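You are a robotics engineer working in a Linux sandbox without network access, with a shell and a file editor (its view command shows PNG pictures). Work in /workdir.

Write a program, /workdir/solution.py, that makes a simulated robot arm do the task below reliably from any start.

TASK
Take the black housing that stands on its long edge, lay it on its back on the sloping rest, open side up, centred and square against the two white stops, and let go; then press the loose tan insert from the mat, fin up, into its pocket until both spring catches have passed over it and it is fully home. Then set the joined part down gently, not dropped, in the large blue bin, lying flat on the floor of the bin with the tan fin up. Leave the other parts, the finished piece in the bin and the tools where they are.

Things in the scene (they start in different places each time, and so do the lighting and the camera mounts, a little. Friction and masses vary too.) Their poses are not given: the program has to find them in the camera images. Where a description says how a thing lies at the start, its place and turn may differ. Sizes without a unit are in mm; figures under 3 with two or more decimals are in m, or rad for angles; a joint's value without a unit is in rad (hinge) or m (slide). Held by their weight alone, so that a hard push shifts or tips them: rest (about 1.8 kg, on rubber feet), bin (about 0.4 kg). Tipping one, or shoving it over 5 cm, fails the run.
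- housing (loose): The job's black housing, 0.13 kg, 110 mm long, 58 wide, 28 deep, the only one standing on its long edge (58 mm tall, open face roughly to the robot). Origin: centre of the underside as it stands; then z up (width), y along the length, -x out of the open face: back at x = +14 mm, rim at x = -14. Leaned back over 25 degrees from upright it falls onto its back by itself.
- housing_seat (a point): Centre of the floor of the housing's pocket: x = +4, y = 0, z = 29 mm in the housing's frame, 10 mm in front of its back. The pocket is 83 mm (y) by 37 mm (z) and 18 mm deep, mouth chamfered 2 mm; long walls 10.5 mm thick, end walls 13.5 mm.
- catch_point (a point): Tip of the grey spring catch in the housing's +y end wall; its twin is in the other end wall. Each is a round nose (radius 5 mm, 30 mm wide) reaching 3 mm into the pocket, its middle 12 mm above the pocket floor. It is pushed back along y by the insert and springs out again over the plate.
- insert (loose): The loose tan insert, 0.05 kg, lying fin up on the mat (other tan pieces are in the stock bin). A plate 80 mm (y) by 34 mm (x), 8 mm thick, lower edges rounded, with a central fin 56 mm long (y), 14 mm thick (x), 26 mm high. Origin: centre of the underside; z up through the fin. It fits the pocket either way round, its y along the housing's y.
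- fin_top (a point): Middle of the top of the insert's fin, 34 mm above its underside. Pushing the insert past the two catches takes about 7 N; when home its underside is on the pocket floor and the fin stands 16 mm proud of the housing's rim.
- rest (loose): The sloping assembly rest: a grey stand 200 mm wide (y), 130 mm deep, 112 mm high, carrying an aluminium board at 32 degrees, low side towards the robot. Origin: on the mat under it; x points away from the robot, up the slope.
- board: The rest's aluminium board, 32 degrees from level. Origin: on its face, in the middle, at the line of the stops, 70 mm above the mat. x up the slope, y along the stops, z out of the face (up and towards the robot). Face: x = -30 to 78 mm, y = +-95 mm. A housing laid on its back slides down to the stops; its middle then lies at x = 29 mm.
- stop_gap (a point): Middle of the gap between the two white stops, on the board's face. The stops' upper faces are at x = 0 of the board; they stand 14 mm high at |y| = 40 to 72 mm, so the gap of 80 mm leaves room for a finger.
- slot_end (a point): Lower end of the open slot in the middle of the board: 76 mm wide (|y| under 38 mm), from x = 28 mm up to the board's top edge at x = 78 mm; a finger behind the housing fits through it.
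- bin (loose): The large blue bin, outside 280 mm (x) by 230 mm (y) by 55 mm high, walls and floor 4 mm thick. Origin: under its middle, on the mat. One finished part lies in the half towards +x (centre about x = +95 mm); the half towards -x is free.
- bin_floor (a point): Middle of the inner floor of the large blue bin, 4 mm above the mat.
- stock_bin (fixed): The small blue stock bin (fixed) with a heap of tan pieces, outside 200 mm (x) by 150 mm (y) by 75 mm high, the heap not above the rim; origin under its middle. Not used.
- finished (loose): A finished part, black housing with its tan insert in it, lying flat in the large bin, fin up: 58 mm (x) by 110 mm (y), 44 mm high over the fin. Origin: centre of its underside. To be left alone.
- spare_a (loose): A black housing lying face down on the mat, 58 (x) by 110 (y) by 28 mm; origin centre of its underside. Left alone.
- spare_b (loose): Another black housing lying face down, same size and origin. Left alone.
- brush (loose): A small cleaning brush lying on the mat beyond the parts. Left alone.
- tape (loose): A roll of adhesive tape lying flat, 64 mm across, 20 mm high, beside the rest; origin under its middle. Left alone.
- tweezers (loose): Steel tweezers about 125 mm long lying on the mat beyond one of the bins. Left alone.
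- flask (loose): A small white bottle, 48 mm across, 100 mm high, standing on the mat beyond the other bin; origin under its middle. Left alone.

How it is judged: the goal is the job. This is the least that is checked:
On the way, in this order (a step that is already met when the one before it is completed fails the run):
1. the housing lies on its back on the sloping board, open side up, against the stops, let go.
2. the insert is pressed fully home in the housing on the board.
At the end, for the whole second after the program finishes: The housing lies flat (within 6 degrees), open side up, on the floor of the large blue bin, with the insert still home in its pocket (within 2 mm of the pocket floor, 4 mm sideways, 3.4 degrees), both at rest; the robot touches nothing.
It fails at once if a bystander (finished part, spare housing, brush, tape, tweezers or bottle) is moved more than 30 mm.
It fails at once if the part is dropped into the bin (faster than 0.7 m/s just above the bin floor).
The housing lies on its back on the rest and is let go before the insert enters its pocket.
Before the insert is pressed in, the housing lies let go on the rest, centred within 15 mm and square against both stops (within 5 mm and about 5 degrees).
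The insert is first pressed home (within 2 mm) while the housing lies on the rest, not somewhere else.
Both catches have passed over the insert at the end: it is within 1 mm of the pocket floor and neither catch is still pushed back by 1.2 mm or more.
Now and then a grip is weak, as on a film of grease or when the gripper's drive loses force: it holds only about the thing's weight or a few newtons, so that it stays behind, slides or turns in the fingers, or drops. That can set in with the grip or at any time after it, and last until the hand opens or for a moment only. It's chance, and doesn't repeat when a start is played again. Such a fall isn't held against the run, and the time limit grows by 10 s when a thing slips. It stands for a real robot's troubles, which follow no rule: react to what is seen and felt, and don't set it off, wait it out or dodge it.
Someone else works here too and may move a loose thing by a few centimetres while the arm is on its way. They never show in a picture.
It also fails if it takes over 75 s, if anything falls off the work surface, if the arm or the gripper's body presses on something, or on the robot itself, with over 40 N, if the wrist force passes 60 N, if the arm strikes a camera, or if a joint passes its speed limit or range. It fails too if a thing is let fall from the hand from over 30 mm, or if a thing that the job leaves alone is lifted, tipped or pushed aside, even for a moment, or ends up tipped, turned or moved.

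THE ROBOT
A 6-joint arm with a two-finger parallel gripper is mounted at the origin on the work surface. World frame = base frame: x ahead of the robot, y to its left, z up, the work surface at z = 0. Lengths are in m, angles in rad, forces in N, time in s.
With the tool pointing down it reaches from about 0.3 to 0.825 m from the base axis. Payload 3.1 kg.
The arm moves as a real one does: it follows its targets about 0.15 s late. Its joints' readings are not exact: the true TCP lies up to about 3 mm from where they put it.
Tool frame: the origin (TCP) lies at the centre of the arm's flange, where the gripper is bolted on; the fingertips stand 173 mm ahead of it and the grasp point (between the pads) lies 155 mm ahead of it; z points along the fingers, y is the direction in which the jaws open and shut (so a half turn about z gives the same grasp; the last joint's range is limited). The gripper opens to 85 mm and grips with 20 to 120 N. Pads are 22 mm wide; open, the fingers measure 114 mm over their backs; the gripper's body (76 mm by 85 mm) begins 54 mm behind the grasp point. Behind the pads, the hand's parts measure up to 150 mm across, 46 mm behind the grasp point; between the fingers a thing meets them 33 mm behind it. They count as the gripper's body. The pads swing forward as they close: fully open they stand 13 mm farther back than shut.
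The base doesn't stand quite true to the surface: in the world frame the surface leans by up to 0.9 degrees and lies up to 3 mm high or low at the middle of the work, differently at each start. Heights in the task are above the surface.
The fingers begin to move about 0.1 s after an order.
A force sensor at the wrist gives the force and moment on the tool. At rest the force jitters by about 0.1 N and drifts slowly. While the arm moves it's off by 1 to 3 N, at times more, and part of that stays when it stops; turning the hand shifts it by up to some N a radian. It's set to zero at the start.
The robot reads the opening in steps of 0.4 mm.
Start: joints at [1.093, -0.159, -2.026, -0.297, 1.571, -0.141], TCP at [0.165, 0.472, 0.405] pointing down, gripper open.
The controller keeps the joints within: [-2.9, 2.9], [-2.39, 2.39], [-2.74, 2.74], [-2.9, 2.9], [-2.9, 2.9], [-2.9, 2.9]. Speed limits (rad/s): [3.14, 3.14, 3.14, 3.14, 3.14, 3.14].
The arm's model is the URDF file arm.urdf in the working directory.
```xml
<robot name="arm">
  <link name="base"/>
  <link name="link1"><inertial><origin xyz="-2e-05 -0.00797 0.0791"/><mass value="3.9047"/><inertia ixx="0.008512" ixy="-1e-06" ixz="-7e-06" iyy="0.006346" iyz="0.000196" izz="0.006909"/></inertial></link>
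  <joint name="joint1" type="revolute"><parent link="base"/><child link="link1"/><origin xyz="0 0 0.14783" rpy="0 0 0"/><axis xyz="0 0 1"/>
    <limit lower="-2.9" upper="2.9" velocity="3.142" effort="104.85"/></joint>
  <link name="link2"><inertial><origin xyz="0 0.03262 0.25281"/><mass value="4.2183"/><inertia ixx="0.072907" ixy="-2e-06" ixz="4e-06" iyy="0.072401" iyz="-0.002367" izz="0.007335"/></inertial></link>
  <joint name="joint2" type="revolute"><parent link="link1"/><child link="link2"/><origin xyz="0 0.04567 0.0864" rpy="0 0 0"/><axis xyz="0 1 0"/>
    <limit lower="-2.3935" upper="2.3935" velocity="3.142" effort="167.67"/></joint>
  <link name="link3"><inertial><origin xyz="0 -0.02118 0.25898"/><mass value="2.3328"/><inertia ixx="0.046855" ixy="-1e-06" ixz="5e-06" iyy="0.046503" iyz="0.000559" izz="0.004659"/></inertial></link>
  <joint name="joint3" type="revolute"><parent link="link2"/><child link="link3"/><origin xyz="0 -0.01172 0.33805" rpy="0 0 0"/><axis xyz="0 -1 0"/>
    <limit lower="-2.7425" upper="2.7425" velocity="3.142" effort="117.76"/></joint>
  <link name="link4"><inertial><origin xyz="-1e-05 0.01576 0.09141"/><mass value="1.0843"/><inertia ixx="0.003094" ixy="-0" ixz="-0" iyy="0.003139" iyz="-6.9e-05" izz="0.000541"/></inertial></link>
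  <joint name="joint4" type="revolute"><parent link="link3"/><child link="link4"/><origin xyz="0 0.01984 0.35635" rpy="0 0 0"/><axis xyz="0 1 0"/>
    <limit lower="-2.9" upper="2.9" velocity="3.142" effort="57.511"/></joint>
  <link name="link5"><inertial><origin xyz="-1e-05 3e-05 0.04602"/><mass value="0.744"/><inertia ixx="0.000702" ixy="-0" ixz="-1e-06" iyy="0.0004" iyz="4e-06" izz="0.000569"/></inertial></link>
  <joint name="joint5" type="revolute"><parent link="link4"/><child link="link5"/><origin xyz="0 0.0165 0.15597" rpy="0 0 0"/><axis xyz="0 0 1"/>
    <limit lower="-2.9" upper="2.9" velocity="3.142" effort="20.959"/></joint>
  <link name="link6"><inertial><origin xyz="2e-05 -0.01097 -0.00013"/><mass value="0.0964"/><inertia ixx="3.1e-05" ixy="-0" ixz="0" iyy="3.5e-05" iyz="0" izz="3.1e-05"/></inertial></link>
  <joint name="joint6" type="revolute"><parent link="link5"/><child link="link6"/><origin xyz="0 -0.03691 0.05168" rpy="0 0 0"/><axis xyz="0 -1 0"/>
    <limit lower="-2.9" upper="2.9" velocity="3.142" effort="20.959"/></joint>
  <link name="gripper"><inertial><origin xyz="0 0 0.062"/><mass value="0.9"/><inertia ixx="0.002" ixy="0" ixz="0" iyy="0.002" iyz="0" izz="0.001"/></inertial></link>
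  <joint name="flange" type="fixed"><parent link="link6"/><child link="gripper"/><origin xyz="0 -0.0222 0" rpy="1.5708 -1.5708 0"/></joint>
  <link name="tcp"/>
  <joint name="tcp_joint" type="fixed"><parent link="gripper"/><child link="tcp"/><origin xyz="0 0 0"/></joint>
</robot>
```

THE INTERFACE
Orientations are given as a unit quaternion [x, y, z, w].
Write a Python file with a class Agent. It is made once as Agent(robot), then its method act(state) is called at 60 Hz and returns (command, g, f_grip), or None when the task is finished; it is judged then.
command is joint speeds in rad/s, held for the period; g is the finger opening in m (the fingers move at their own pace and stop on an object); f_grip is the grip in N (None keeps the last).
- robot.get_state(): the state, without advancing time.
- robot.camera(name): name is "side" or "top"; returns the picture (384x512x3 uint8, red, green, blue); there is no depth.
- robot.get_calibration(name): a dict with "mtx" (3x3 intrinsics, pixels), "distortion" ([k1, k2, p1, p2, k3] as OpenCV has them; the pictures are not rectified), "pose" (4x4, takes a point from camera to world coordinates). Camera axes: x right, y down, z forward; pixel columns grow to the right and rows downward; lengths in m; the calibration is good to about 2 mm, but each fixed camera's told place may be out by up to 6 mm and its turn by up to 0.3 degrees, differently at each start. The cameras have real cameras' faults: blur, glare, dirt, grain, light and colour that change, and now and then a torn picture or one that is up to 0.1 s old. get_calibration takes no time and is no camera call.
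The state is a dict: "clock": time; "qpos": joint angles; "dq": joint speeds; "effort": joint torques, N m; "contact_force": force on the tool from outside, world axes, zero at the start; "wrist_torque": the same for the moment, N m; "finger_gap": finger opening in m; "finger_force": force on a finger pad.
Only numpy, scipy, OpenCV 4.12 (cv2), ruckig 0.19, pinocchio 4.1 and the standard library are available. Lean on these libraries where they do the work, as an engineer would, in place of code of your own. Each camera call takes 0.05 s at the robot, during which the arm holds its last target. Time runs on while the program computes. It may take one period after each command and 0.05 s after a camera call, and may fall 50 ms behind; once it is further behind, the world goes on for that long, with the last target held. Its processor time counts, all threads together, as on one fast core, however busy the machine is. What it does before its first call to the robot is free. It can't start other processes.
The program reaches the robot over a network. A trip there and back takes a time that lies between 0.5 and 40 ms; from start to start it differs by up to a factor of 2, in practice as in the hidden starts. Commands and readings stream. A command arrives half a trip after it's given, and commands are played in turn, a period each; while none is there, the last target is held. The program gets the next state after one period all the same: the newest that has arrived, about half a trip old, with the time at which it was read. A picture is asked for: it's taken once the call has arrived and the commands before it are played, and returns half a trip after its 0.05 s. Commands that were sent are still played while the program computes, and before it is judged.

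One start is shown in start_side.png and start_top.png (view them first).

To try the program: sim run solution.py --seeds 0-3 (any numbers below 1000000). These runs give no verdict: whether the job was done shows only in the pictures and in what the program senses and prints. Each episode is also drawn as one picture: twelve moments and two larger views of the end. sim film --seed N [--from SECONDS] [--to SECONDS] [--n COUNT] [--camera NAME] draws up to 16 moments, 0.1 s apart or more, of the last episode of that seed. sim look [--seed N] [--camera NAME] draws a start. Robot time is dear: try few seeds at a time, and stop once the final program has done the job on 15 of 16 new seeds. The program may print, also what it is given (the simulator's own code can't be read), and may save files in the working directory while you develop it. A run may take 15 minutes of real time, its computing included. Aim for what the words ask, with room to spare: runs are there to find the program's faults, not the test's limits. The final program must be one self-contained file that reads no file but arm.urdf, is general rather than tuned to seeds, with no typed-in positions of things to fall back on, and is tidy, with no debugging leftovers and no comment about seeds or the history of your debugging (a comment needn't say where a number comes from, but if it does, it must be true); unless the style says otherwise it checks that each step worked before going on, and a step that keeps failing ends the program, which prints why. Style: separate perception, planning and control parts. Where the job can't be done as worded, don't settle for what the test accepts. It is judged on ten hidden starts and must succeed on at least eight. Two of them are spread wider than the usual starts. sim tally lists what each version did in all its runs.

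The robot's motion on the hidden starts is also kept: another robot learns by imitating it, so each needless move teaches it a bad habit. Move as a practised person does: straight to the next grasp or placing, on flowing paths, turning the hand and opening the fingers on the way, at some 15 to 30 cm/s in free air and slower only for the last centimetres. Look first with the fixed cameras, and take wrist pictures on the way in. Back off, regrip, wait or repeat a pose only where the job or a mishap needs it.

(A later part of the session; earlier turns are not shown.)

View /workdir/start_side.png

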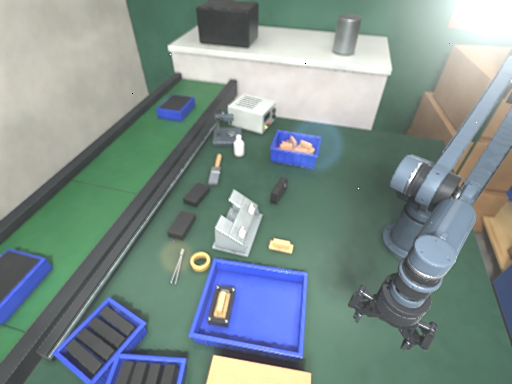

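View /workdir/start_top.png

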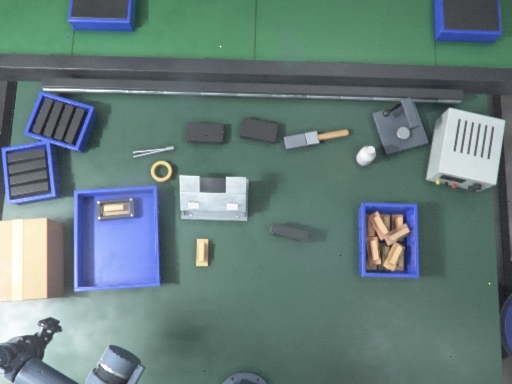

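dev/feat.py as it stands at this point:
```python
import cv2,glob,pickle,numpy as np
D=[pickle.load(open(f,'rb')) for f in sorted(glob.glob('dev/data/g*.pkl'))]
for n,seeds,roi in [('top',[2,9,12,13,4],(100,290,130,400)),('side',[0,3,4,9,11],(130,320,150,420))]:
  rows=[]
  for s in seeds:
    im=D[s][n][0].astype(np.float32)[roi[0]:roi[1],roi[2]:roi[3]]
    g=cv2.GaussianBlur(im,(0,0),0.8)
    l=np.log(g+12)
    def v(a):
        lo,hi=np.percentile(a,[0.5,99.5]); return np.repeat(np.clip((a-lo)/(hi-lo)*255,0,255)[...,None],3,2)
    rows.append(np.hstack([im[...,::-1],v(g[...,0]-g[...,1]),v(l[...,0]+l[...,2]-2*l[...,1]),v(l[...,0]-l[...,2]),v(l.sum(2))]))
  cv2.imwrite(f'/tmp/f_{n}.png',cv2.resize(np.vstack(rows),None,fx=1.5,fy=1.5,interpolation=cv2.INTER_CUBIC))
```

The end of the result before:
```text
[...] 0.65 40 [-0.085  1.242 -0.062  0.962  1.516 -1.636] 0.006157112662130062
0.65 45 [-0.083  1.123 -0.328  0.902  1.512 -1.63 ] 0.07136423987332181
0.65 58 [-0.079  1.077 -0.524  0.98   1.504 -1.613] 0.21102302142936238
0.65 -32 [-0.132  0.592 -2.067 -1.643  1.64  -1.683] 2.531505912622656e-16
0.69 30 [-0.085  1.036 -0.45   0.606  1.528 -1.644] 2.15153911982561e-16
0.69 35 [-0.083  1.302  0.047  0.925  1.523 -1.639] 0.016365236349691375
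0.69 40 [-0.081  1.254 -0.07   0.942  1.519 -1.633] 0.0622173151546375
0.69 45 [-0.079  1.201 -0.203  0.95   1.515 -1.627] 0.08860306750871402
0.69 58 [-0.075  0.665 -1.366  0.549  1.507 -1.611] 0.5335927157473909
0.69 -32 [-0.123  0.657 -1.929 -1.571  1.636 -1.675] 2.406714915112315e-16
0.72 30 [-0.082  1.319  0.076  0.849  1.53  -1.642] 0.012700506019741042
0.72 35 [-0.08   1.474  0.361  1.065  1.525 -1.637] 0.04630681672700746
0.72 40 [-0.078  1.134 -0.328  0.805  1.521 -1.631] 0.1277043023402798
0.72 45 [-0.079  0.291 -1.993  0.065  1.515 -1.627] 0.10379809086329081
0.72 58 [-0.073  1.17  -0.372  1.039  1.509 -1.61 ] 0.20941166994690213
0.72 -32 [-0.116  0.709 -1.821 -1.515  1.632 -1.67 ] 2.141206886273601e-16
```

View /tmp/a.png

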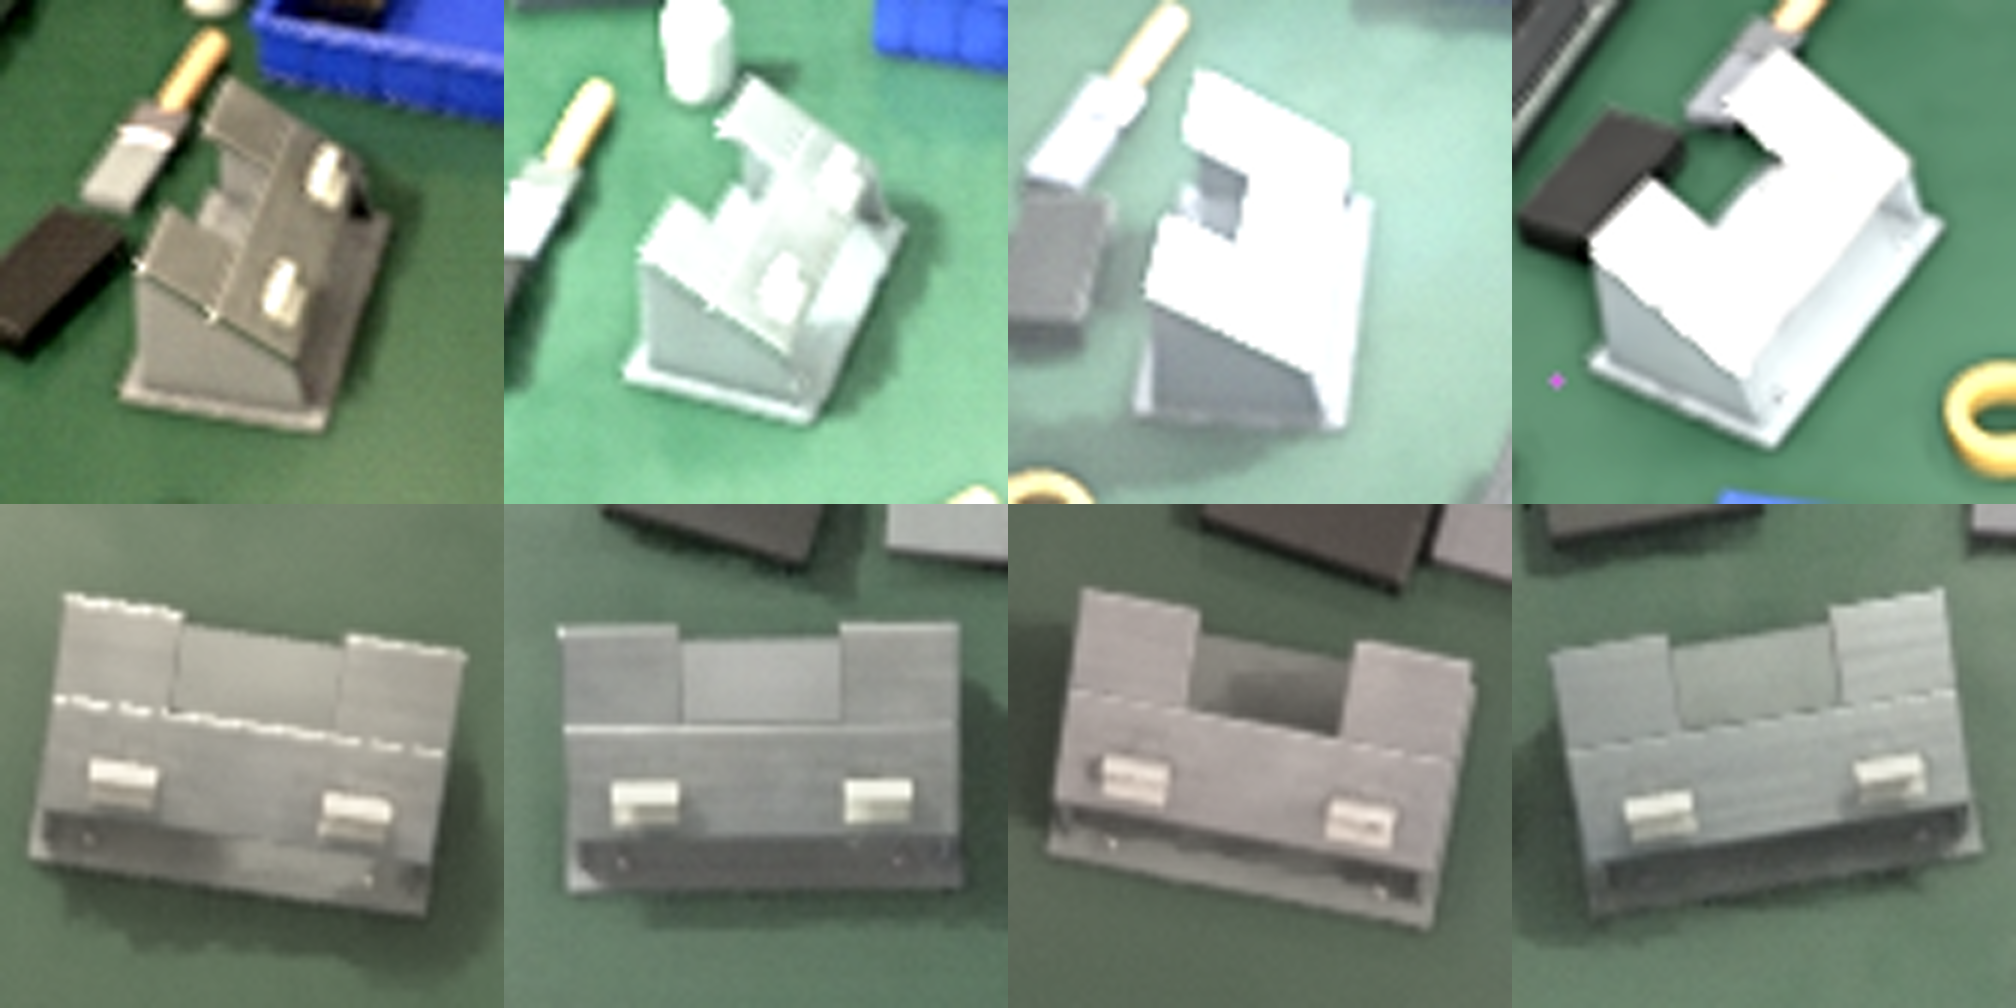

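```bash
cd /workdir; cat > dev/a_geom.py <<'E'
"""Lay the housing on the rest, press the insert home and put the joined part in the bin.

Parts of this file: geometry, perception, planning, control, and the job that ties them together.
Lengths are in m and angles in rad, except in the shape tables, which are in mm.
"""
import copy
import itertools

import cv2
import numpy as np
import pinocchio as pin
import ruckig
from scipy.interpolate import BSpline
from scipy.ndimage import gaussian_filter1d, maximum_filter
from scipy.spatial.transform import Rotation

cv2.setNumThreads(1)

# ------------------------------------------------------------------------------------------------
# Geometry
# ------------------------------------------------------------------------------------------------
MM = 1e-3
DEG = np.pi / 180
UP = np.array([0.0, 0.0, 1.0])
inv = np.linalg.inv


def frame(x=0.0, y=0.0, z=0.0, roll=0.0, pitch=0.0, yaw=0.0):
    pose = np.eye(4)
    pose[:3, :3] = pin.rpy.rpyToMatrix(float(roll), float(pitch), float(yaw))
    pose[:3, 3] = x, y, z
    return pose


def nudge(twist):
    """The small displacement given by a shift and a rotation vector."""
    pose = np.eye(4)
    pose[:3, :3] = pin.exp3(np.asarray(twist[3:], float))
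    pose[:3, 3] = twist[:3]
    return pose


def apply(pose, points):
    return points @ pose[:3, :3].T + pose[:3, 3]


def shifted(pose, vector):
    return frame(*vector) @ pose


def heading(pose):
    return np.arctan2(pose[1, 0], pose[0, 0])


def turn_between(a, b):
    return np.linalg.norm(pin.log3(a[:3, :3].T @ b[:3, :3]))


def box(x, y, z):
    """The eight corners of a box with the given ranges in mm."""
    return np.array(list(itertools.product(x, y, z)), float) * MM


def prism(outline, axis, span):
    """A four-cornered outline in mm, drawn out along x (axis 0) or y (axis 1)."""
    a, b, c, d = outline
    return np.array([np.insert(p, axis, s) for s in span for p in (a, b, d, c)], float) * MM


class Shape:
    """A union of convex six-sided solids, each given by eight corners."""

    FACES = np.array([[0, 1, 3, 2], [4, 5, 7, 6], [0, 1, 5, 4], [2, 3, 7, 6], [0, 2, 6, 4], [1, 3, 7, 5]])
    EDGES = np.array([(0, 1, 0, 2), (2, 3, 0, 3), (0, 2, 0, 4), (1, 3, 0, 5), (4, 5, 1, 2), (6, 7, 1, 3),
                      (4, 6, 1, 4), (5, 7, 1, 5), (0, 4, 2, 4), (1, 5, 2, 5), (2, 6, 3, 4), (3, 7, 3, 5)])

    def __init__(self, *solids):
        self.corners = np.array(solids)
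        quads = self.corners[:, self.FACES]
        normals = np.cross(quads[:, :, 2] - quads[:, :, 0], quads[:, :, 3] - quads[:, :, 1])
        normals /= np.linalg.norm(normals, axis=2, keepdims=True)
        middles = quads.mean(2)
        normals *= np.sign(np.sum(normals * (middles - self.corners.mean(1)[:, None]), 2))[..., None]
        self.normals, self.offsets = normals, np.sum(normals * middles, 2)
        self.points = self.corners.reshape(-1, 3)
        self.middle = (self.points.min(0) + self.points.max(0)) / 2

    def range_along(self, origin, rays):
        """For each ray, the multiple of it at which the shape is first met (inf if never)."""
        room = (self.offsets - self.normals @ origin).T[..., None]
        closing = self.normals.transpose(1, 0, 2) @ rays.T + 1e-12
        t = room / closing
        enter = np.where(closing < 0, t, -np.inf).max(0)
        leave = np.where(closing > 0, t, np.inf).min(0)
        return np.where((enter < leave) & (enter > 0), enter, np.inf).min(0)

    def distance(self, points):
        """A lower bound on each point's distance from the shape, negative inside."""
        return (self.normals @ points.T - self.offsets[..., None]).max(1).min(0)

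    def contour_edges(self, eye):
        """End points of the edges between a face that the eye sees and one that it does not."""
        facing = self.normals @ eye > self.offsets
        solid, edge = np.nonzero(facing[:, self.EDGES[:, 2]] != facing[:, self.EDGES[:, 3]])
        ends = self.corners[solid, self.EDGES[edge, 0]], self.corners[solid, self.EDGES[edge, 1]]
        return *ends, self.corners.mean(1)[solid]


SLOPE = 32 * DEG
BOARD = frame(-0.020, 0, 0.070, pitch=-SLOPE)       # the board's frame in the rest's
HOUSING = Shape(box((-29, 29), (-55, 55), (0, 28)))  # origin in the middle of its back, z out of the pocket
INSERT = Shape(box((-17, 17), (-40, 40), (0, 8)), box((-7, 7), (-28, 28), (8, 34)))
REST = Shape(box((-65, 65), (-100, 100), (0, 8)),
             *[prism([(-54, 8), (54, 8), (48, 104), (-43, 48)], 1, span) for span in ((-94, -86), (86, 94))],
             *[apply(BOARD, part) for part in (
                 box((-30, 28), (-95, 95), (-6, 0)),
                 box((28, 78), (-95, -38), (-6, 0)), box((28, 78), (38, 95), (-6, 0)),
                 box((-10, 0), (-72, -40), (0, 14)), box((-10, 0), (40, 72), (0, 14)))])
BIN = Shape(box((-140, 140), (-115, 115), (0, 55)), box((-145, 145), (-120, 120), (51, 55)))
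STOCK = Shape(box((-100, 100), (-75, 75), (0, 75)), box((-105, 105), (-80, 80), (71, 75)))

STANDING = frame(0.014, 0, 0.029, pitch=-90 * DEG)  # the housing on its long edge, pocket towards -x
ON_STOPS = frame(0.029)                             # the housing in the board's frame
SEATED = frame(z=0.010)                             # the insert at home, in the housing's frame
E
cat > dev/b_perc.py <<'E'


# ------------------------------------------------------------------------------------------------
# Perception
# ------------------------------------------------------------------------------------------------
WORK_X, WORK_Y = (0.22, 0.88), (-0.62, 0.56)        # the part of the bench that is searched
ON_PLANE = np.array([1.0, 1.0, 0, 0, 0, 1.0])       # freedom of a thing that lies on its support

# Weights on red, green and blue (each divided by the mat's) that make a thing stand out as bright.
TINTS = {"black": (0.50, -1.0, 0.30), "grey": (0.62, -1.0, 0.44), "tan": (1.0, -0.7, 0.0),
         "blue": (0.0, -1.0, 1.0), "dark": (-0.3, -0.4, -0.3), "warm": (1.0, 0.0, -1.0)}


class Body:
    """A thing with a known shape. Its pose is support @ place @ posture."""

    def __init__(self, shape, tint, support, place=None, posture=None):
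        self.shape, self.tint, self.support = shape, tint, support
        self.place = np.eye(4) if place is None else place
        self.posture = np.eye(4) if posture is None else posture

    @property
    def footing(self):
        return self.support @ self.place

    @property
    def pose(self):
        return self.support @ self.place @ self.posture

    @property
    def middle(self):
        return apply(self.pose, self.shape.middle)

    def moved(self, **changes):
        other = copy.copy(self)
        vars(other).update(changes)
        return other


class Camera:
    def __init__(self, calibration):
        self.matrix = np.array(calibration["mtx"], float)
        self.pose = np.array(calibration["pose"], float)
        self.maps = cv2.initUndistortRectifyMap(self.matrix, np.array(calibration["distortion"], float),
                                                None, self.matrix, (512, 384), cv2.CV_32FC1)

    @property
    def eye(self):
        return self.pose[:3, 3]

    def project(self, points):
        image = (points - self.eye) @ (self.pose[:3, :3] @ self.matrix.T)
        return image[..., :2] / image[..., 2:]

    def rays(self, pixels):
        return np.c_[pixels, np.ones(len(pixels))] @ (self.pose[:3, :3] @ inv(self.matrix)).T

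    def sensitivity(self, points, normals):
        """How far each point's pixel moves along its normal per metre that the point moves."""
        rows = self.matrix @ self.pose[:3, :3].T
        along = np.sum(normals * self.project(points), 1)
        return (normals @ rows[:2] - along[:, None] * rows[2]) / ((points - self.eye) @ rows[2])[:, None]


def sample(image, pixels):
    """Interpolated image values at a two-dimensional array of pixels."""
    return cv2.remap(image, pixels.astype(np.float32), None, cv2.INTER_LINEAR, borderMode=cv2.BORDER_REPLICATE)


def work_grid(step, height):
    x, y = np.meshgrid(np.arange(*WORK_X, step), np.arange(*WORK_Y, step), indexing="ij")
    return np.stack([x, y, np.full_like(x, height)], -1)


class View:
    """One camera's picture of the scene, with the colour channels that outlines are found in."""

    def __init__(self, camera, pictures):
        self.camera = camera
        if len(pictures) == 3:
            a, b, c = pictures
            middle = cv2.max(cv2.min(a, b), cv2.min(cv2.max(a, b), c)).astype(np.float32)
            image = sum(np.clip(p, middle - 20, middle + 20) for p in pictures) / 3
        else:
            image = np.mean(pictures, 0, dtype=np.float32)
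        self.image = cv2.remap(image, *camera.maps, cv2.INTER_LINEAR, borderMode=cv2.BORDER_REPLICATE)
        self.bench = camera.project(work_grid(0.02, 0.0))
        colours = sample(self.image, self.bench).reshape(-1, 3)
        self.mat = np.median(colours, 0) + 3
        self.cache = {}

    def channel(self, tint):
        """The tint's channel, its gradient squashed to less than unit length, and the gradient's noise."""
        if tint not in self.cache:
            plain = cv2.transform(self.image, (np.array(TINTS[tint]) / self.mat)[None])
            smooth = cv2.GaussianBlur(plain, (7, 7), 1.1)
            gx, gy = (cv2.Sobel(smooth, cv2.CV_32F, *order, ksize=1, scale=0.5) for order in ((1, 0), (0, 1)))
            size = cv2.magnitude(gx, gy)
            noise = float(np.median(sample(size, self.bench))) + 1e-3
            size += 2.5 * noise
            self.cache[tint] = plain, cv2.merge([gx / size, gy / size]), noise
        return self.cache[tint]

    def outline(self, body, others=(), spacing=1.5):
        """Visible points of a body's silhouette: world points, outward image normals, edge numbers."""
        camera, pose = self.camera, body.pose
        eye = apply(inv(pose), camera.eye)
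        start, end, inside = (apply(pose, p) for p in body.shape.contour_edges(eye))
        a, b = camera.project(start), camera.project(end)
        length = np.linalg.norm(b - a, axis=1) + 1e-9
        normals = (b - a)[:, ::-1] * (1, -1) / length[:, None]
        normals *= np.sign(np.sum(normals * (a - camera.project(inside)), 1))[:, None]
        count = np.maximum((length - 1.5) / spacing + 0.5, 0).astype(int)
        edge = np.repeat(np.arange(len(count)), count)
        rank = np.arange(len(edge)) - np.repeat(np.cumsum(count) - count, count)
        share = 0.5 + (rank - (count[edge] - 1) / 2) * spacing / length[edge]
        points, normals = start[edge] + share[:, None] * (end - start)[edge], normals[edge]
        pixels = camera.project(points)
        keep = np.all((pixels > 4) & (pixels < (507, 379)), 1)
        keep &= np.isinf(body.shape.range_along(eye, camera.rays(pixels + 0.7 * normals) @ pose[:3, :3]))
        points, normals, pixels, edge = points[keep], normals[keep], pixels[keep], edge[keep]
        if others and len(points):
            rays = camera.rays(np.r_[pixels + normals, pixels - normals])
            depth = np.tile((points - camera.eye) @ camera.pose[:3, 2], 2)
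            hidden = np.zeros(len(rays), bool)
            for other in others:
                back = inv(other.pose)
                hidden |= other.shape.range_along(apply(back, camera.eye), rays @ back[:3, :3].T) < depth - 0.012
            keep = ~hidden.reshape(2, -1).any(0)
            points, normals, edge = points[keep], normals[keep], edge[keep]
        return points, normals, edge

    def agreement(self, body, points, normals, shifts):
        """For each shift of an outline, the summed agreement of the picture's gradients with it."""
        if not len(points):
            return np.zeros(len(shifts))
        middle = body.middle
        moves = self.camera.project(middle + shifts) - self.camera.project(middle)
        gradients = sample(self.channel(body.tint)[1], self.camera.project(points)[None] + moves[:, None])
        return -gradients.reshape(len(shifts), -1) @ normals.ravel().astype(np.float32)

    def edges(self, body, others, reach):
        """Measure short pieces of the outline: world points, normals, offsets in pixels, weights."""
        points, normals, edge = self.outline(body, others, spacing=1.0)
        if not len(points):
            return points, normals, np.zeros(0), np.zeros(0)
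        _, first, group, count = np.unique(edge, return_index=True, return_inverse=True, return_counts=True)
        pieces = np.ceil(count / 10)
        piece = group * 100 + ((np.arange(len(edge)) - first[group]) * pieces[group] // count[group])
        _, first, count = np.unique(piece, return_index=True, return_counts=True)
        plain, _, noise = self.channel(body.tint)
        steps = np.arange(-reach - 2, reach + 2.01, 0.25)
        profile = sample(plain, self.camera.project(points)[:, None] + normals[:, None] * steps[:, None])
        profile = np.add.reduceat(profile, first) / count[:, None]
        fall = -4 * gaussian_filter1d(profile, 3, axis=1, order=1, mode="nearest")
        peak = np.argmax((fall * np.exp(-0.5 * (steps / reach) ** 2))[:, 6:-6], 1) + 6
        row = np.arange(len(peak))
        for _ in range(3):
            peak = np.clip(peak + np.sign(fall[row, peak + 1] - fall[row, peak - 1]).astype(int)
                           * (np.maximum(fall[row, peak + 1], fall[row, peak - 1]) > fall[row, peak]), 1, len(steps) - 2)
        before, top, after = fall[row, peak - 1], fall[row, peak], fall[row, peak + 1]
        offsets = steps[peak] + 0.25 * np.clip((after - before) / (2 * (2 * top - before - after) + 1e-9), -1, 1)
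        variance = 0.25 ** 2 + (0.3 ** 2 + (2.5 * noise / np.maximum(top, 1e-6)) ** 2 * 3) / count
        good = (top > noise) & (abs(offsets) < reach + 0.5)
        points = np.add.reduceat(points, first) / count[:, None]
        return points[good], normals[first][good], offsets[good], variance[good] ** -0.5


def match(body, views, others=()):
    """How well the pictures show the body where it is thought to be (about 0 to 1), and the points seen."""
    total = count = 0
    for view in views:
        points, normals, _ = view.outline(body, others)
        total += view.agreement(body, points, normals, np.zeros((1, 3)))[0]
        count += len(points)
    return total / (count + 5), count


def search(body, views, others, radius, turns, step=0.004):
    """The best match of the body among shifts and turns on its support; returns (score, body)."""
    line = np.arange(-round(radius / step), round(radius / step) + 1) * step
    grid = np.array([(x, y, 0.0) for x in line for y in line])
    shifts = grid @ body.support[:3, :3].T
    best = -np.inf, body
    for turn in turns:
        trial = body.moved(place=body.place @ frame(yaw=turn))
        total, count = np.zeros(len(grid)), 3
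        for view in views:
            points, normals, _ = view.outline(trial, others, spacing=2.5)
            total += view.agreement(trial, points, normals, shifts)
            count += len(points)
        k = np.argmax(total)
        if total[k] / count > best[0]:
            best = total[k] / count, trial.moved(place=shifted(trial.place, grid[k]))
    return best


def solve(rows, offsets, weights, prior, travelled):
    """Robust least squares step for parameters with prior spreads, already moved by `travelled`."""
    step = np.zeros(len(prior))
    rows = rows * prior
    for k in range(5):
        error = (offsets - rows @ step) * weights
        trust = weights ** 2 / (1 + (error / 2) ** 2) if k else weights ** 2 / (1 + (offsets / 2) ** 2)
        normal = rows.T @ (rows * trust[:, None]) + np.eye(len(prior))
        step = np.linalg.solve(normal, rows.T @ (trust * offsets) - travelled / (prior + 1e-12))
    return step * prior, np.sqrt(np.diag(inv(normal))) * prior


def twist_rows(sensitivity, points, about):
    """Pixel movement per unit of a twist expressed in the frame `about`."""
    local = sensitivity @ about[:3, :3]
    return np.c_[local, np.cross(apply(inv(about), points), local)]


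def refine(body, views, others, freedom=0.02 * ON_PLANE * (1, 1, 1, 1, 1, 10), reaches=(2.5, 1.5, 1.2)):
    """Fit the body's outline to the pictures. Returns the body and the spreads of its six coordinates.

    Blur makes bright things look larger, so each view's swelling of the outline is fitted as well.
    """
    prior = np.r_[freedom, np.full(len(views), 0.3)]
    travelled, spread = np.zeros(len(prior)), prior
    for reach in reaches:
        rows, offsets, weights = [], [], []
        for k, view in enumerate(views):
            points, normals, offset, weight = view.edges(body, others, reach)
            swell = np.zeros((len(points), len(views)))
            swell[:, k] = 1
            rows.append(np.c_[twist_rows(view.camera.sensitivity(points, normals), points, body.footing), swell])
            offsets.append(offset)
            weights.append(weight)
        step, spread = solve(np.vstack(rows), np.concatenate(offsets), np.concatenate(weights), prior, travelled)
        travelled[:6] += step[:6]
        body = body.moved(place=body.place @ nudge(step[:6]))
    return body, spread[:6]


def adjust(bodies, views, others, table, reaches):
    """Fit the cameras' poses, the table and the bodies on it together. Returns the table's frame."""
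    prior = np.r_[np.tile([0.003] * 3 + [0.15 * DEG] * 3, len(views)), [0, 0, 0.002, 0.4 * DEG, 0.4 * DEG, 0],
                  np.tile(np.r_[0.05, 0.05, 0, 0, 0, 0.3, [0.3] * len(views)], len(bodies))]
    first, size = 6 * len(views) + 6, 6 + len(views)
    for view in views:
        view.camera.pose = view.camera.pose
    travelled = np.zeros(len(prior))
    for reach in reaches:
        rows, offsets, weights = [], [], []
        for (i, body), (k, view) in itertools.product(enumerate(bodies), enumerate(views)):
            points, normals, offset, weight = view.edges(body, [b for b in bodies if b is not body] + others, reach)
            sensitivity = view.camera.sensitivity(points, normals)
            row, at = np.zeros((len(points), len(prior))), first + i * size
            row[:, 6 * k:6 * k + 6] = -twist_rows(sensitivity, points, view.camera.pose)
            row[:, first - 6:first] = twist_rows(sensitivity, points, table)
            row[:, at:at + 6] = twist_rows(sensitivity, points, body.footing)
            row[:, at + 6 + k] = 1
            rows.append(row)
            offsets.append(offset)
            weights.append(weight * min(1.0, 3 / np.sqrt(len(weight) + 1)))
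        step, _ = solve(np.vstack(rows), np.concatenate(offsets), np.concatenate(weights), prior, travelled)
        travelled[:first] += step[:first]
        table = table @ nudge(step[first - 6:first])
        for k, view in enumerate(views):
            view.camera.pose = view.camera.pose @ nudge(step[6 * k:6 * k + 6])
        for i, body in enumerate(bodies):
            body.support, body.place = table, body.place @ nudge(step[first + i * size:][:6])
    return table


def blobs(views, tint, size, height, count, allowed):
    """Places on the bench, at a given height, where both views show a patch of about this size."""
    step = max(0.005, size / 10)
    grid = work_grid(step, height)
    response = 0
    for view in views:
        plan = sample(cv2.blur(view.channel(tint)[0], (3, 3)), view.camera.project(grid))
        low, high = np.percentile(plan, (2, 96))
        plan = np.clip(plan, low, high + 2 * (high - low) * (size < 0.1))
        patch = cv2.GaussianBlur(plan, None, 0.28 * size / step) - cv2.GaussianBlur(plan, None, 0.6 * size / step)
        response = response + np.arcsinh(patch / (np.median(abs(patch)) + 1e-6) / 3)
    peaks = np.argwhere(response == maximum_filter(response, 5))
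    places = grid[tuple(peaks.T)][np.argsort(-response[tuple(peaks.T)])]
    return places[allowed(places)][:count]


def find(models, views, others, size, turns, count, radius, allowed=lambda p: np.ones(len(p), bool)):
    """Search the bench for bodies like the models. Returns (score, body) pairs, best first."""
    table, found = models[0].support, []
    height = np.mean([apply(m.posture, m.shape.middle)[2] for m in models])
    for x, y, _ in apply(inv(table), blobs(views, models[0].tint, size, height, count, allowed)):
        trials = [search(m.moved(place=frame(x, y)), views, others, radius, turns) for m in models]
        found.append(max(trials, key=lambda pair: pair[0]))
    return sorted(found, key=lambda pair: -pair[0])
E
cat > dev/t1.py <<'E'
import glob,pickle,time,sys
exec(open('dev/a_geom.py').read()+open('dev/b_perc.py').read())
np.set_printoptions(precision=3,suppress=True,linewidth=200)
def draw(view,bodies,c,r=45,s=5):
    c=np.round(view.camera.project(c)).astype(int); c=np.clip(c,r,(512-r,384-r))
    im=np.clip(view.image[c[1]-r:c[1]+r,c[0]-r:c[0]+r,::-1]*min(3,110/view.mat[1]),0,255).astype(np.uint8)
    im=cv2.resize(im,None,fx=s,fy=s,interpolation=cv2.INTER_CUBIC)
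    for b in bodies:
        p=(view.camera.project(view.outline(b,[o for o in bodies if o is not b])[0])-c+r+0.5)*s-0.5
        for u in p: cv2.circle(im,tuple(np.round(u).astype(int)),1,(0,0,255),-1)
    return im
OUT=[];tiles=[]
for s,f in enumerate(sorted(glob.glob('dev/data/g*.pkl'))):
    d=pickle.load(open(f,'rb'));t0=time.process_time()
    views=[View(Camera(d['cal_'+n]),d[n]) for n in ('top','side')]
    table=frame(0.5)
    def big(shape,tint,size,n,ok=lambda p:np.ones(len(p),bool)):
        c=find([Body(shape,tint,table)],views[:1],[],size,np.arange(-30,31,5)*DEG,n,0.04,ok)
        return c[0][1],[round(float(x[0]),2) for x in c]
    bn,s1=big(BIN,'blue',0.22,3)
    away=lambda bs,m: (lambda p: np.all([b.shape.distance(apply(inv(b.pose),p))>m for b in bs],0))
    st,s2=big(STOCK,'blue',0.2,3,away([bn],0.05))
    rs,s3=big(REST,'grey',0.15,3,away([bn,st],0.05))
    t1=time.process_time()
    table=adjust([bn,st,rs],views,[],table,(5,4,2.5,1.5))
    t2=time.process_time()
    B=[bn,st,rs]
    H=find([Body(HOUSING,'black',table,posture=STANDING)],views,B,0.05,np.arange(-90,90,12)*DEG,6,0.02,away(B,0.01))
    I=find([Body(INSERT,'tan',table)],views,B,0.04,np.arange(-90,90,12)*DEG,5,0.012,away(B,0.01))
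    t3=time.process_time()
    h,sh=refine(H[0][1],views,B);i,si=refine(I[0][1],views,B)
    t4=time.process_time()
    print(s,s1,s2,s3,'H',np.array([x[0] for x in H[:3]]),'I',np.array([x[0] for x in I[:3]]),np.diff([t0,t1,t2,t3,t4]))
    print('    board',(rs.pose@BOARD)[:3,3],round(heading(rs.pose)/DEG),'h',h.middle,round(heading(h.footing)/DEG),'i',i.middle,'bin',bn.middle,round(heading(bn.pose)/DEG),'tab',table[2]*1000,'sp',sh[[0,1,5]]*1000,si[[0,1,5]]*1000)
    B+=[h,i]
    OUT.append((views,B))
    tiles.append(np.hstack([draw(v,B,b.middle,r,sc) for b,r,sc in((bn,80,2),(rs,40,4),(h,20,8),(i,20,8)) for v in views]))
for k in range(0,len(tiles),5): cv2.imwrite(f'/tmp/o{k//5}.png',np.vstack(tiles[k:k+5]))
E
OMP_NUM_THREADS=1 python dev/t1.py
```

View /tmp/o1.png

```text
0 [0.94, 0.39, 0.37] [0.57, 0.39, 0.39] [0.86, 0.44, 0.38] H [0.478 0.447 0.443] I [0.827 0.76  0.642] [0.834 0.206 0.703 0.038]
    board [ 0.526 -0.063  0.072] 11 h [ 0.729 -0.211  0.031] -10 i [0.484 0.094 0.02 ] bin [ 0.413 -0.496  0.027] -5 tab [  2.195   7.044 999.973   2.711] sp [ 0.471  1.167 14.864] [ 0.324  0.409 16.392]
1 [0.84, 0.41, 0.21] [0.55, 0.45, 0.37] [0.77, 0.37, 0.33] H [0.528 0.498 0.483] I [0.829 0.801 0.692] [0.431 0.116 0.41  0.023]
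    board [0.686 0.095 0.072] -12 h [ 0.626 -0.409  0.025] -6 i [0.411 0.102 0.021] bin [0.501 0.383 0.034] 5 tab [ -6.929  11.262 999.913   1.845] sp [ 0.425  0.747 11.865] [ 0.26   0.535 12.854]
2 [0.86, 0.33, 0.32] [0.47, 0.37, 0.19] [0.75, 0.36, 0.32] H [0.415 0.394 0.39 ] I [0.83  0.81  0.617] [0.476 0.123 0.611 0.022]
    board [ 0.671 -0.115  0.069] -11 h [ 0.528 -0.456  0.027] -4 i [0.475 0.19  0.02 ] bin [0.432 0.37  0.032] 6 tab [ -6.207   7.77  999.951   1.267] sp [ 0.572  1.042 13.654] [ 0.278  0.446 14.188]
3 [0.93, 0.41, 0.24] [0.54, 0.41, 0.32] [0.84, 0.44, 0.39] H [0.599 0.542 0.521] I [0.821 0.706 0.674] [0.789 0.205 0.443 0.044]
    board [0.618 0.062 0.071] -6 h [ 0.778 -0.128  0.031] 4 i [ 0.521 -0.187  0.017] bin [ 0.478 -0.41   0.027] -2 tab [  5.158   1.694 999.985   0.653] sp [ 0.324  0.828 10.646] [ 0.335  0.522 15.693]
4 [0.9, 0.41, 0.19] [0.43, 0.34, 0.22] [0.85, 0.38, 0.38] H [0.437 0.405 0.396] I [0.713 0.635 0.634] [0.506 0.109 0.661 0.03 ]
    board [0.648 0.01  0.069] -11 h [0.768 0.512 0.031] 70 i [0.476 0.161 0.018] bin [0.508 0.36  0.029] 6 tab [ -4.527   6.366 999.969  -0.493] sp [ 0.422  0.692 15.945] [ 0.283  0.416 14.449]
5 [0.69, 0.31, 0.19] [0.31, 0.29, 0.17] [0.78, 0.38, 0.3] H [0.55  0.469 0.412] I [0.783 0.76  0.59 ] [0.453 0.119 0.437 0.026]
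    board [ 0.604 -0.007  0.072] 2 h [ 0.745 -0.12   0.033] -5 i [0.352 0.254 0.015] bin [ 0.552 -0.351  0.03 ] -3 tab [ 11.729  -4.82  999.92    0.514] sp [ 0.367  0.732 12.302] [ 0.262  0.396 13.27 ]
6 [0.92, 0.27, 0.19] [0.56, 0.46, 0.43] [0.85, 0.39, 0.39] H [0.585 0.57  0.498] I [0.78  0.656 0.567] [0.474 0.123 0.747 0.038]
    board [0.583 0.019 0.072] 7 h [0.413 0.145 0.032] -10 i [ 0.407 -0.146  0.021] bin [0.449 0.387 0.03 ] -4 tab [ -5.006  -1.895 999.986   2.842] sp [0.259 0.619 7.694] [ 0.304  0.484 14.945]
7 [0.71, 0.38, 0.16] [0.6, 0.28, 0.18] [0.82, 0.42, 0.36] H [0.478 0.456 0.454] I [0.796 0.699 0.645] [0.821 0.214 0.449 0.027]
    board [ 0.559 -0.082  0.07 ] -7 h [ 0.557 -0.484  0.027] -4 i [0.425 0.107 0.017] bin [0.438 0.345 0.028] 7 tab [  7.86    3.991 999.961  -0.028] sp [ 0.404  0.828 11.818] [ 0.325  0.455 16.341]
8 [0.85, 0.29, 0.21] [0.47, 0.26, 0.17] [0.72, 0.29, 0.27] H [0.443 0.347 0.333] I [0.774 0.616 0.524] [0.493 0.126 0.45  0.023]
    board [0.623 0.048 0.071] 7 h [ 0.789 -0.105  0.031] -14 i [0.458 0.266 0.017] bin [ 0.424 -0.36   0.031] -6 tab [  0.448  -6.339 999.98    1.216] sp [ 0.472  1.014 14.877] [ 0.294  0.493 13.275]
9 [0.59, 0.37, 0.32] [0.44, 0.27, 0.19] [0.67, 0.29, 0.29] H [0.427 0.397 0.389] I [0.783 0.586 0.58 ] [0.469 0.121 0.416 0.023]
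    board [ 0.556 -0.113  0.069] 7 h [ 0.773 -0.309  0.027] 12 i [ 0.369 -0.228  0.017] bin [0.506 0.397 0.027] -2 tab [ -5.353   1.287 999.985  -0.589] sp [ 0.645  1.938 17.291] [ 0.319  0.574 15.695]
10 [0.93, 0.43, 0.41] [0.57, 0.34, 0.22] [0.85, 0.43, 0.36] H [0.493 0.478 0.46 ] I [0.849 0.847 0.683] [0.464 0.124 0.714 0.042]
    board [ 0.611 -0.069  0.07 ] -9 h [ 0.58  -0.396  0.027] -3 i [0.478 0.165 0.019] bin [0.483 0.395 0.031] -5 tab [-10.421   5.178 999.932   1.165] sp [ 0.41   0.948 12.369] [ 0.267  0.458 13.775]
11 [0.92, 0.34, 0.23] [0.55, 0.39, 0.24] [0.8, 0.36, 0.36] H [0.502 0.478 0.424] I [0.593 0.518 0.442] [0.773 0.193 0.598 0.045]
    board [0.595 0.071 0.071] -8 h [ 0.547 -0.445  0.035] 1 i [ 0.773 -0.17   0.022] bin [0.416 0.373 0.024] 0 tab [  9.075 -10.206 999.907   0.792] sp [ 0.442  0.896 13.251] [ 0.325  0.935 16.466]
12 [0.86, 0.41, 0.25] [0.54, 0.42, 0.34] [0.42, 0.3, 0.28] H [0.472 0.397 0.382] I [0.697 0.657 0.444] [0.747 0.207 0.751 0.025]
    board [0.468 0.397 0.071] -3 h [0.531 0.421 0.03 ] 7 i [0.533 0.203 0.018] bin [ 0.437 -0.396  0.028] -6 tab [ -3.772   0.873 999.993   0.827] sp [ 0.538  2.213 17.025] [ 0.331  0.881 16.238]
13 [0.43, 0.31, 0.16] [0.44, 0.35, 0.32] [0.66, 0.35, 0.27] H [0.42  0.344 0.332] I [0.663 0.576 0.511] [0.565 0.198 0.687 0.029]
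    board [ 0.562 -0.038  0.073] 4 h [ 0.749 -0.114  0.032] -5 i [0.501 0.274 0.022] bin [ 0.53  -0.378  0.028] 4 tab [  4.955   8.554 999.951   3.143] sp [ 0.577  1.073 19.082] [ 0.282  0.641 13.222]
14 [0.92, 0.38, 0.26] [0.56, 0.42, 0.23] [0.74, 0.36, 0.32] H [0.577 0.457 0.358] I [0.833 0.561 0.481] [0.746 0.204 0.798 0.03 ]
    board [0.612 0.003 0.073] 11 h [ 0.76  -0.146  0.035] -2 i [0.411 0.194 0.015] bin [ 0.435 -0.406  0.031] 4 tab [ 13.081  -7.957 999.883   1.078] sp [ 0.363  0.665 11.864] [ 0.277  0.52  13.694]
15 [0.88, 0.41, 0.2] [0.57, 0.21, 0.19] [0.75, 0.34, 0.31] H [0.598 0.546 0.503] I [0.691 0.637 0.615] [0.839 0.201 0.695 0.022]
    board [ 0.594 -0.033  0.072] -12 h [0.487 0.147 0.032] -35 i [ 0.55  -0.228  0.017] bin [0.437 0.388 0.033] -2 tab [ -0.234   8.935 999.96    1.916] sp [0.31  0.525 9.604] [ 0.341  0.531 17.369]
16 [0.84, 0.18, 0.18] [0.36, 0.24, 0.21] [0.68, 0.28, 0.14] H [0.513 0.436 0.434] I [0.516 0.515 0.496] [0.72  0.208 0.782 0.041]
    board [0.678 0.07  0.072] -4 h [ 0.51  -0.057  0.03 ] 32 i [ 0.642 -0.181  0.017] bin [0.548 0.383 0.031] 2 tab [  6.115   6.866 999.958   0.872] sp [ 0.373  0.902 11.709] [ 0.332  3.493 17.13 ]
17 [0.94, 0.41, 0.13] [0.36, 0.2, 0.18] [0.47, 0.4, 0.36] H [0.507 0.464 0.461] I [0.799 0.741 0.581] [0.795 0.195 0.77  0.04 ]
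    board [ 0.705 -0.648  0.071] -10 h [0.391 0.207 0.033] 28 i [ 0.381 -0.273  0.018] bin [0.545 0.404 0.035] 1 tab [ 10.539   7.532 999.916   3.977] sp [0.268 0.642 8.221] [ 0.331  0.525 15.207]
18 [0.91, 0.41, 0.17] [0.42, 0.4, 0.38] [0.84, 0.41, 0.24] H [0.521 0.486 0.433] I [0.822 0.7   0.625] [0.489 0.127 0.487 0.025]
    board [ 0.49  -0.08   0.071] -10 h [ 0.756 -0.154  0.033] -14 i [ 0.354 -0.24   0.015] bin [0.541 0.399 0.033] 3 tab [ 11.965   8.233 999.895   1.748] sp [ 0.379  0.679 12.266] [ 0.315  0.472 15.373]
19 [0.9, 0.38, 0.27] [0.58, 0.2, 0.16] [0.83, 0.4, 0.37] H [0.523 0.426 0.416] I [0.588 0.569 0.482] [0.78  0.208 0.699 0.043]
    board [ 0.672 -0.012  0.076] -11 h [ 0.65  -0.607  0.025] -12 i [ 0.812 -0.147  0.024] bin [ 0.412 -0.464  0.021] -1 tab [ 19.798  16.244 999.672   3.125] sp [ 0.415  1.054 12.183] [ 0.32   0.866 16.654]
```

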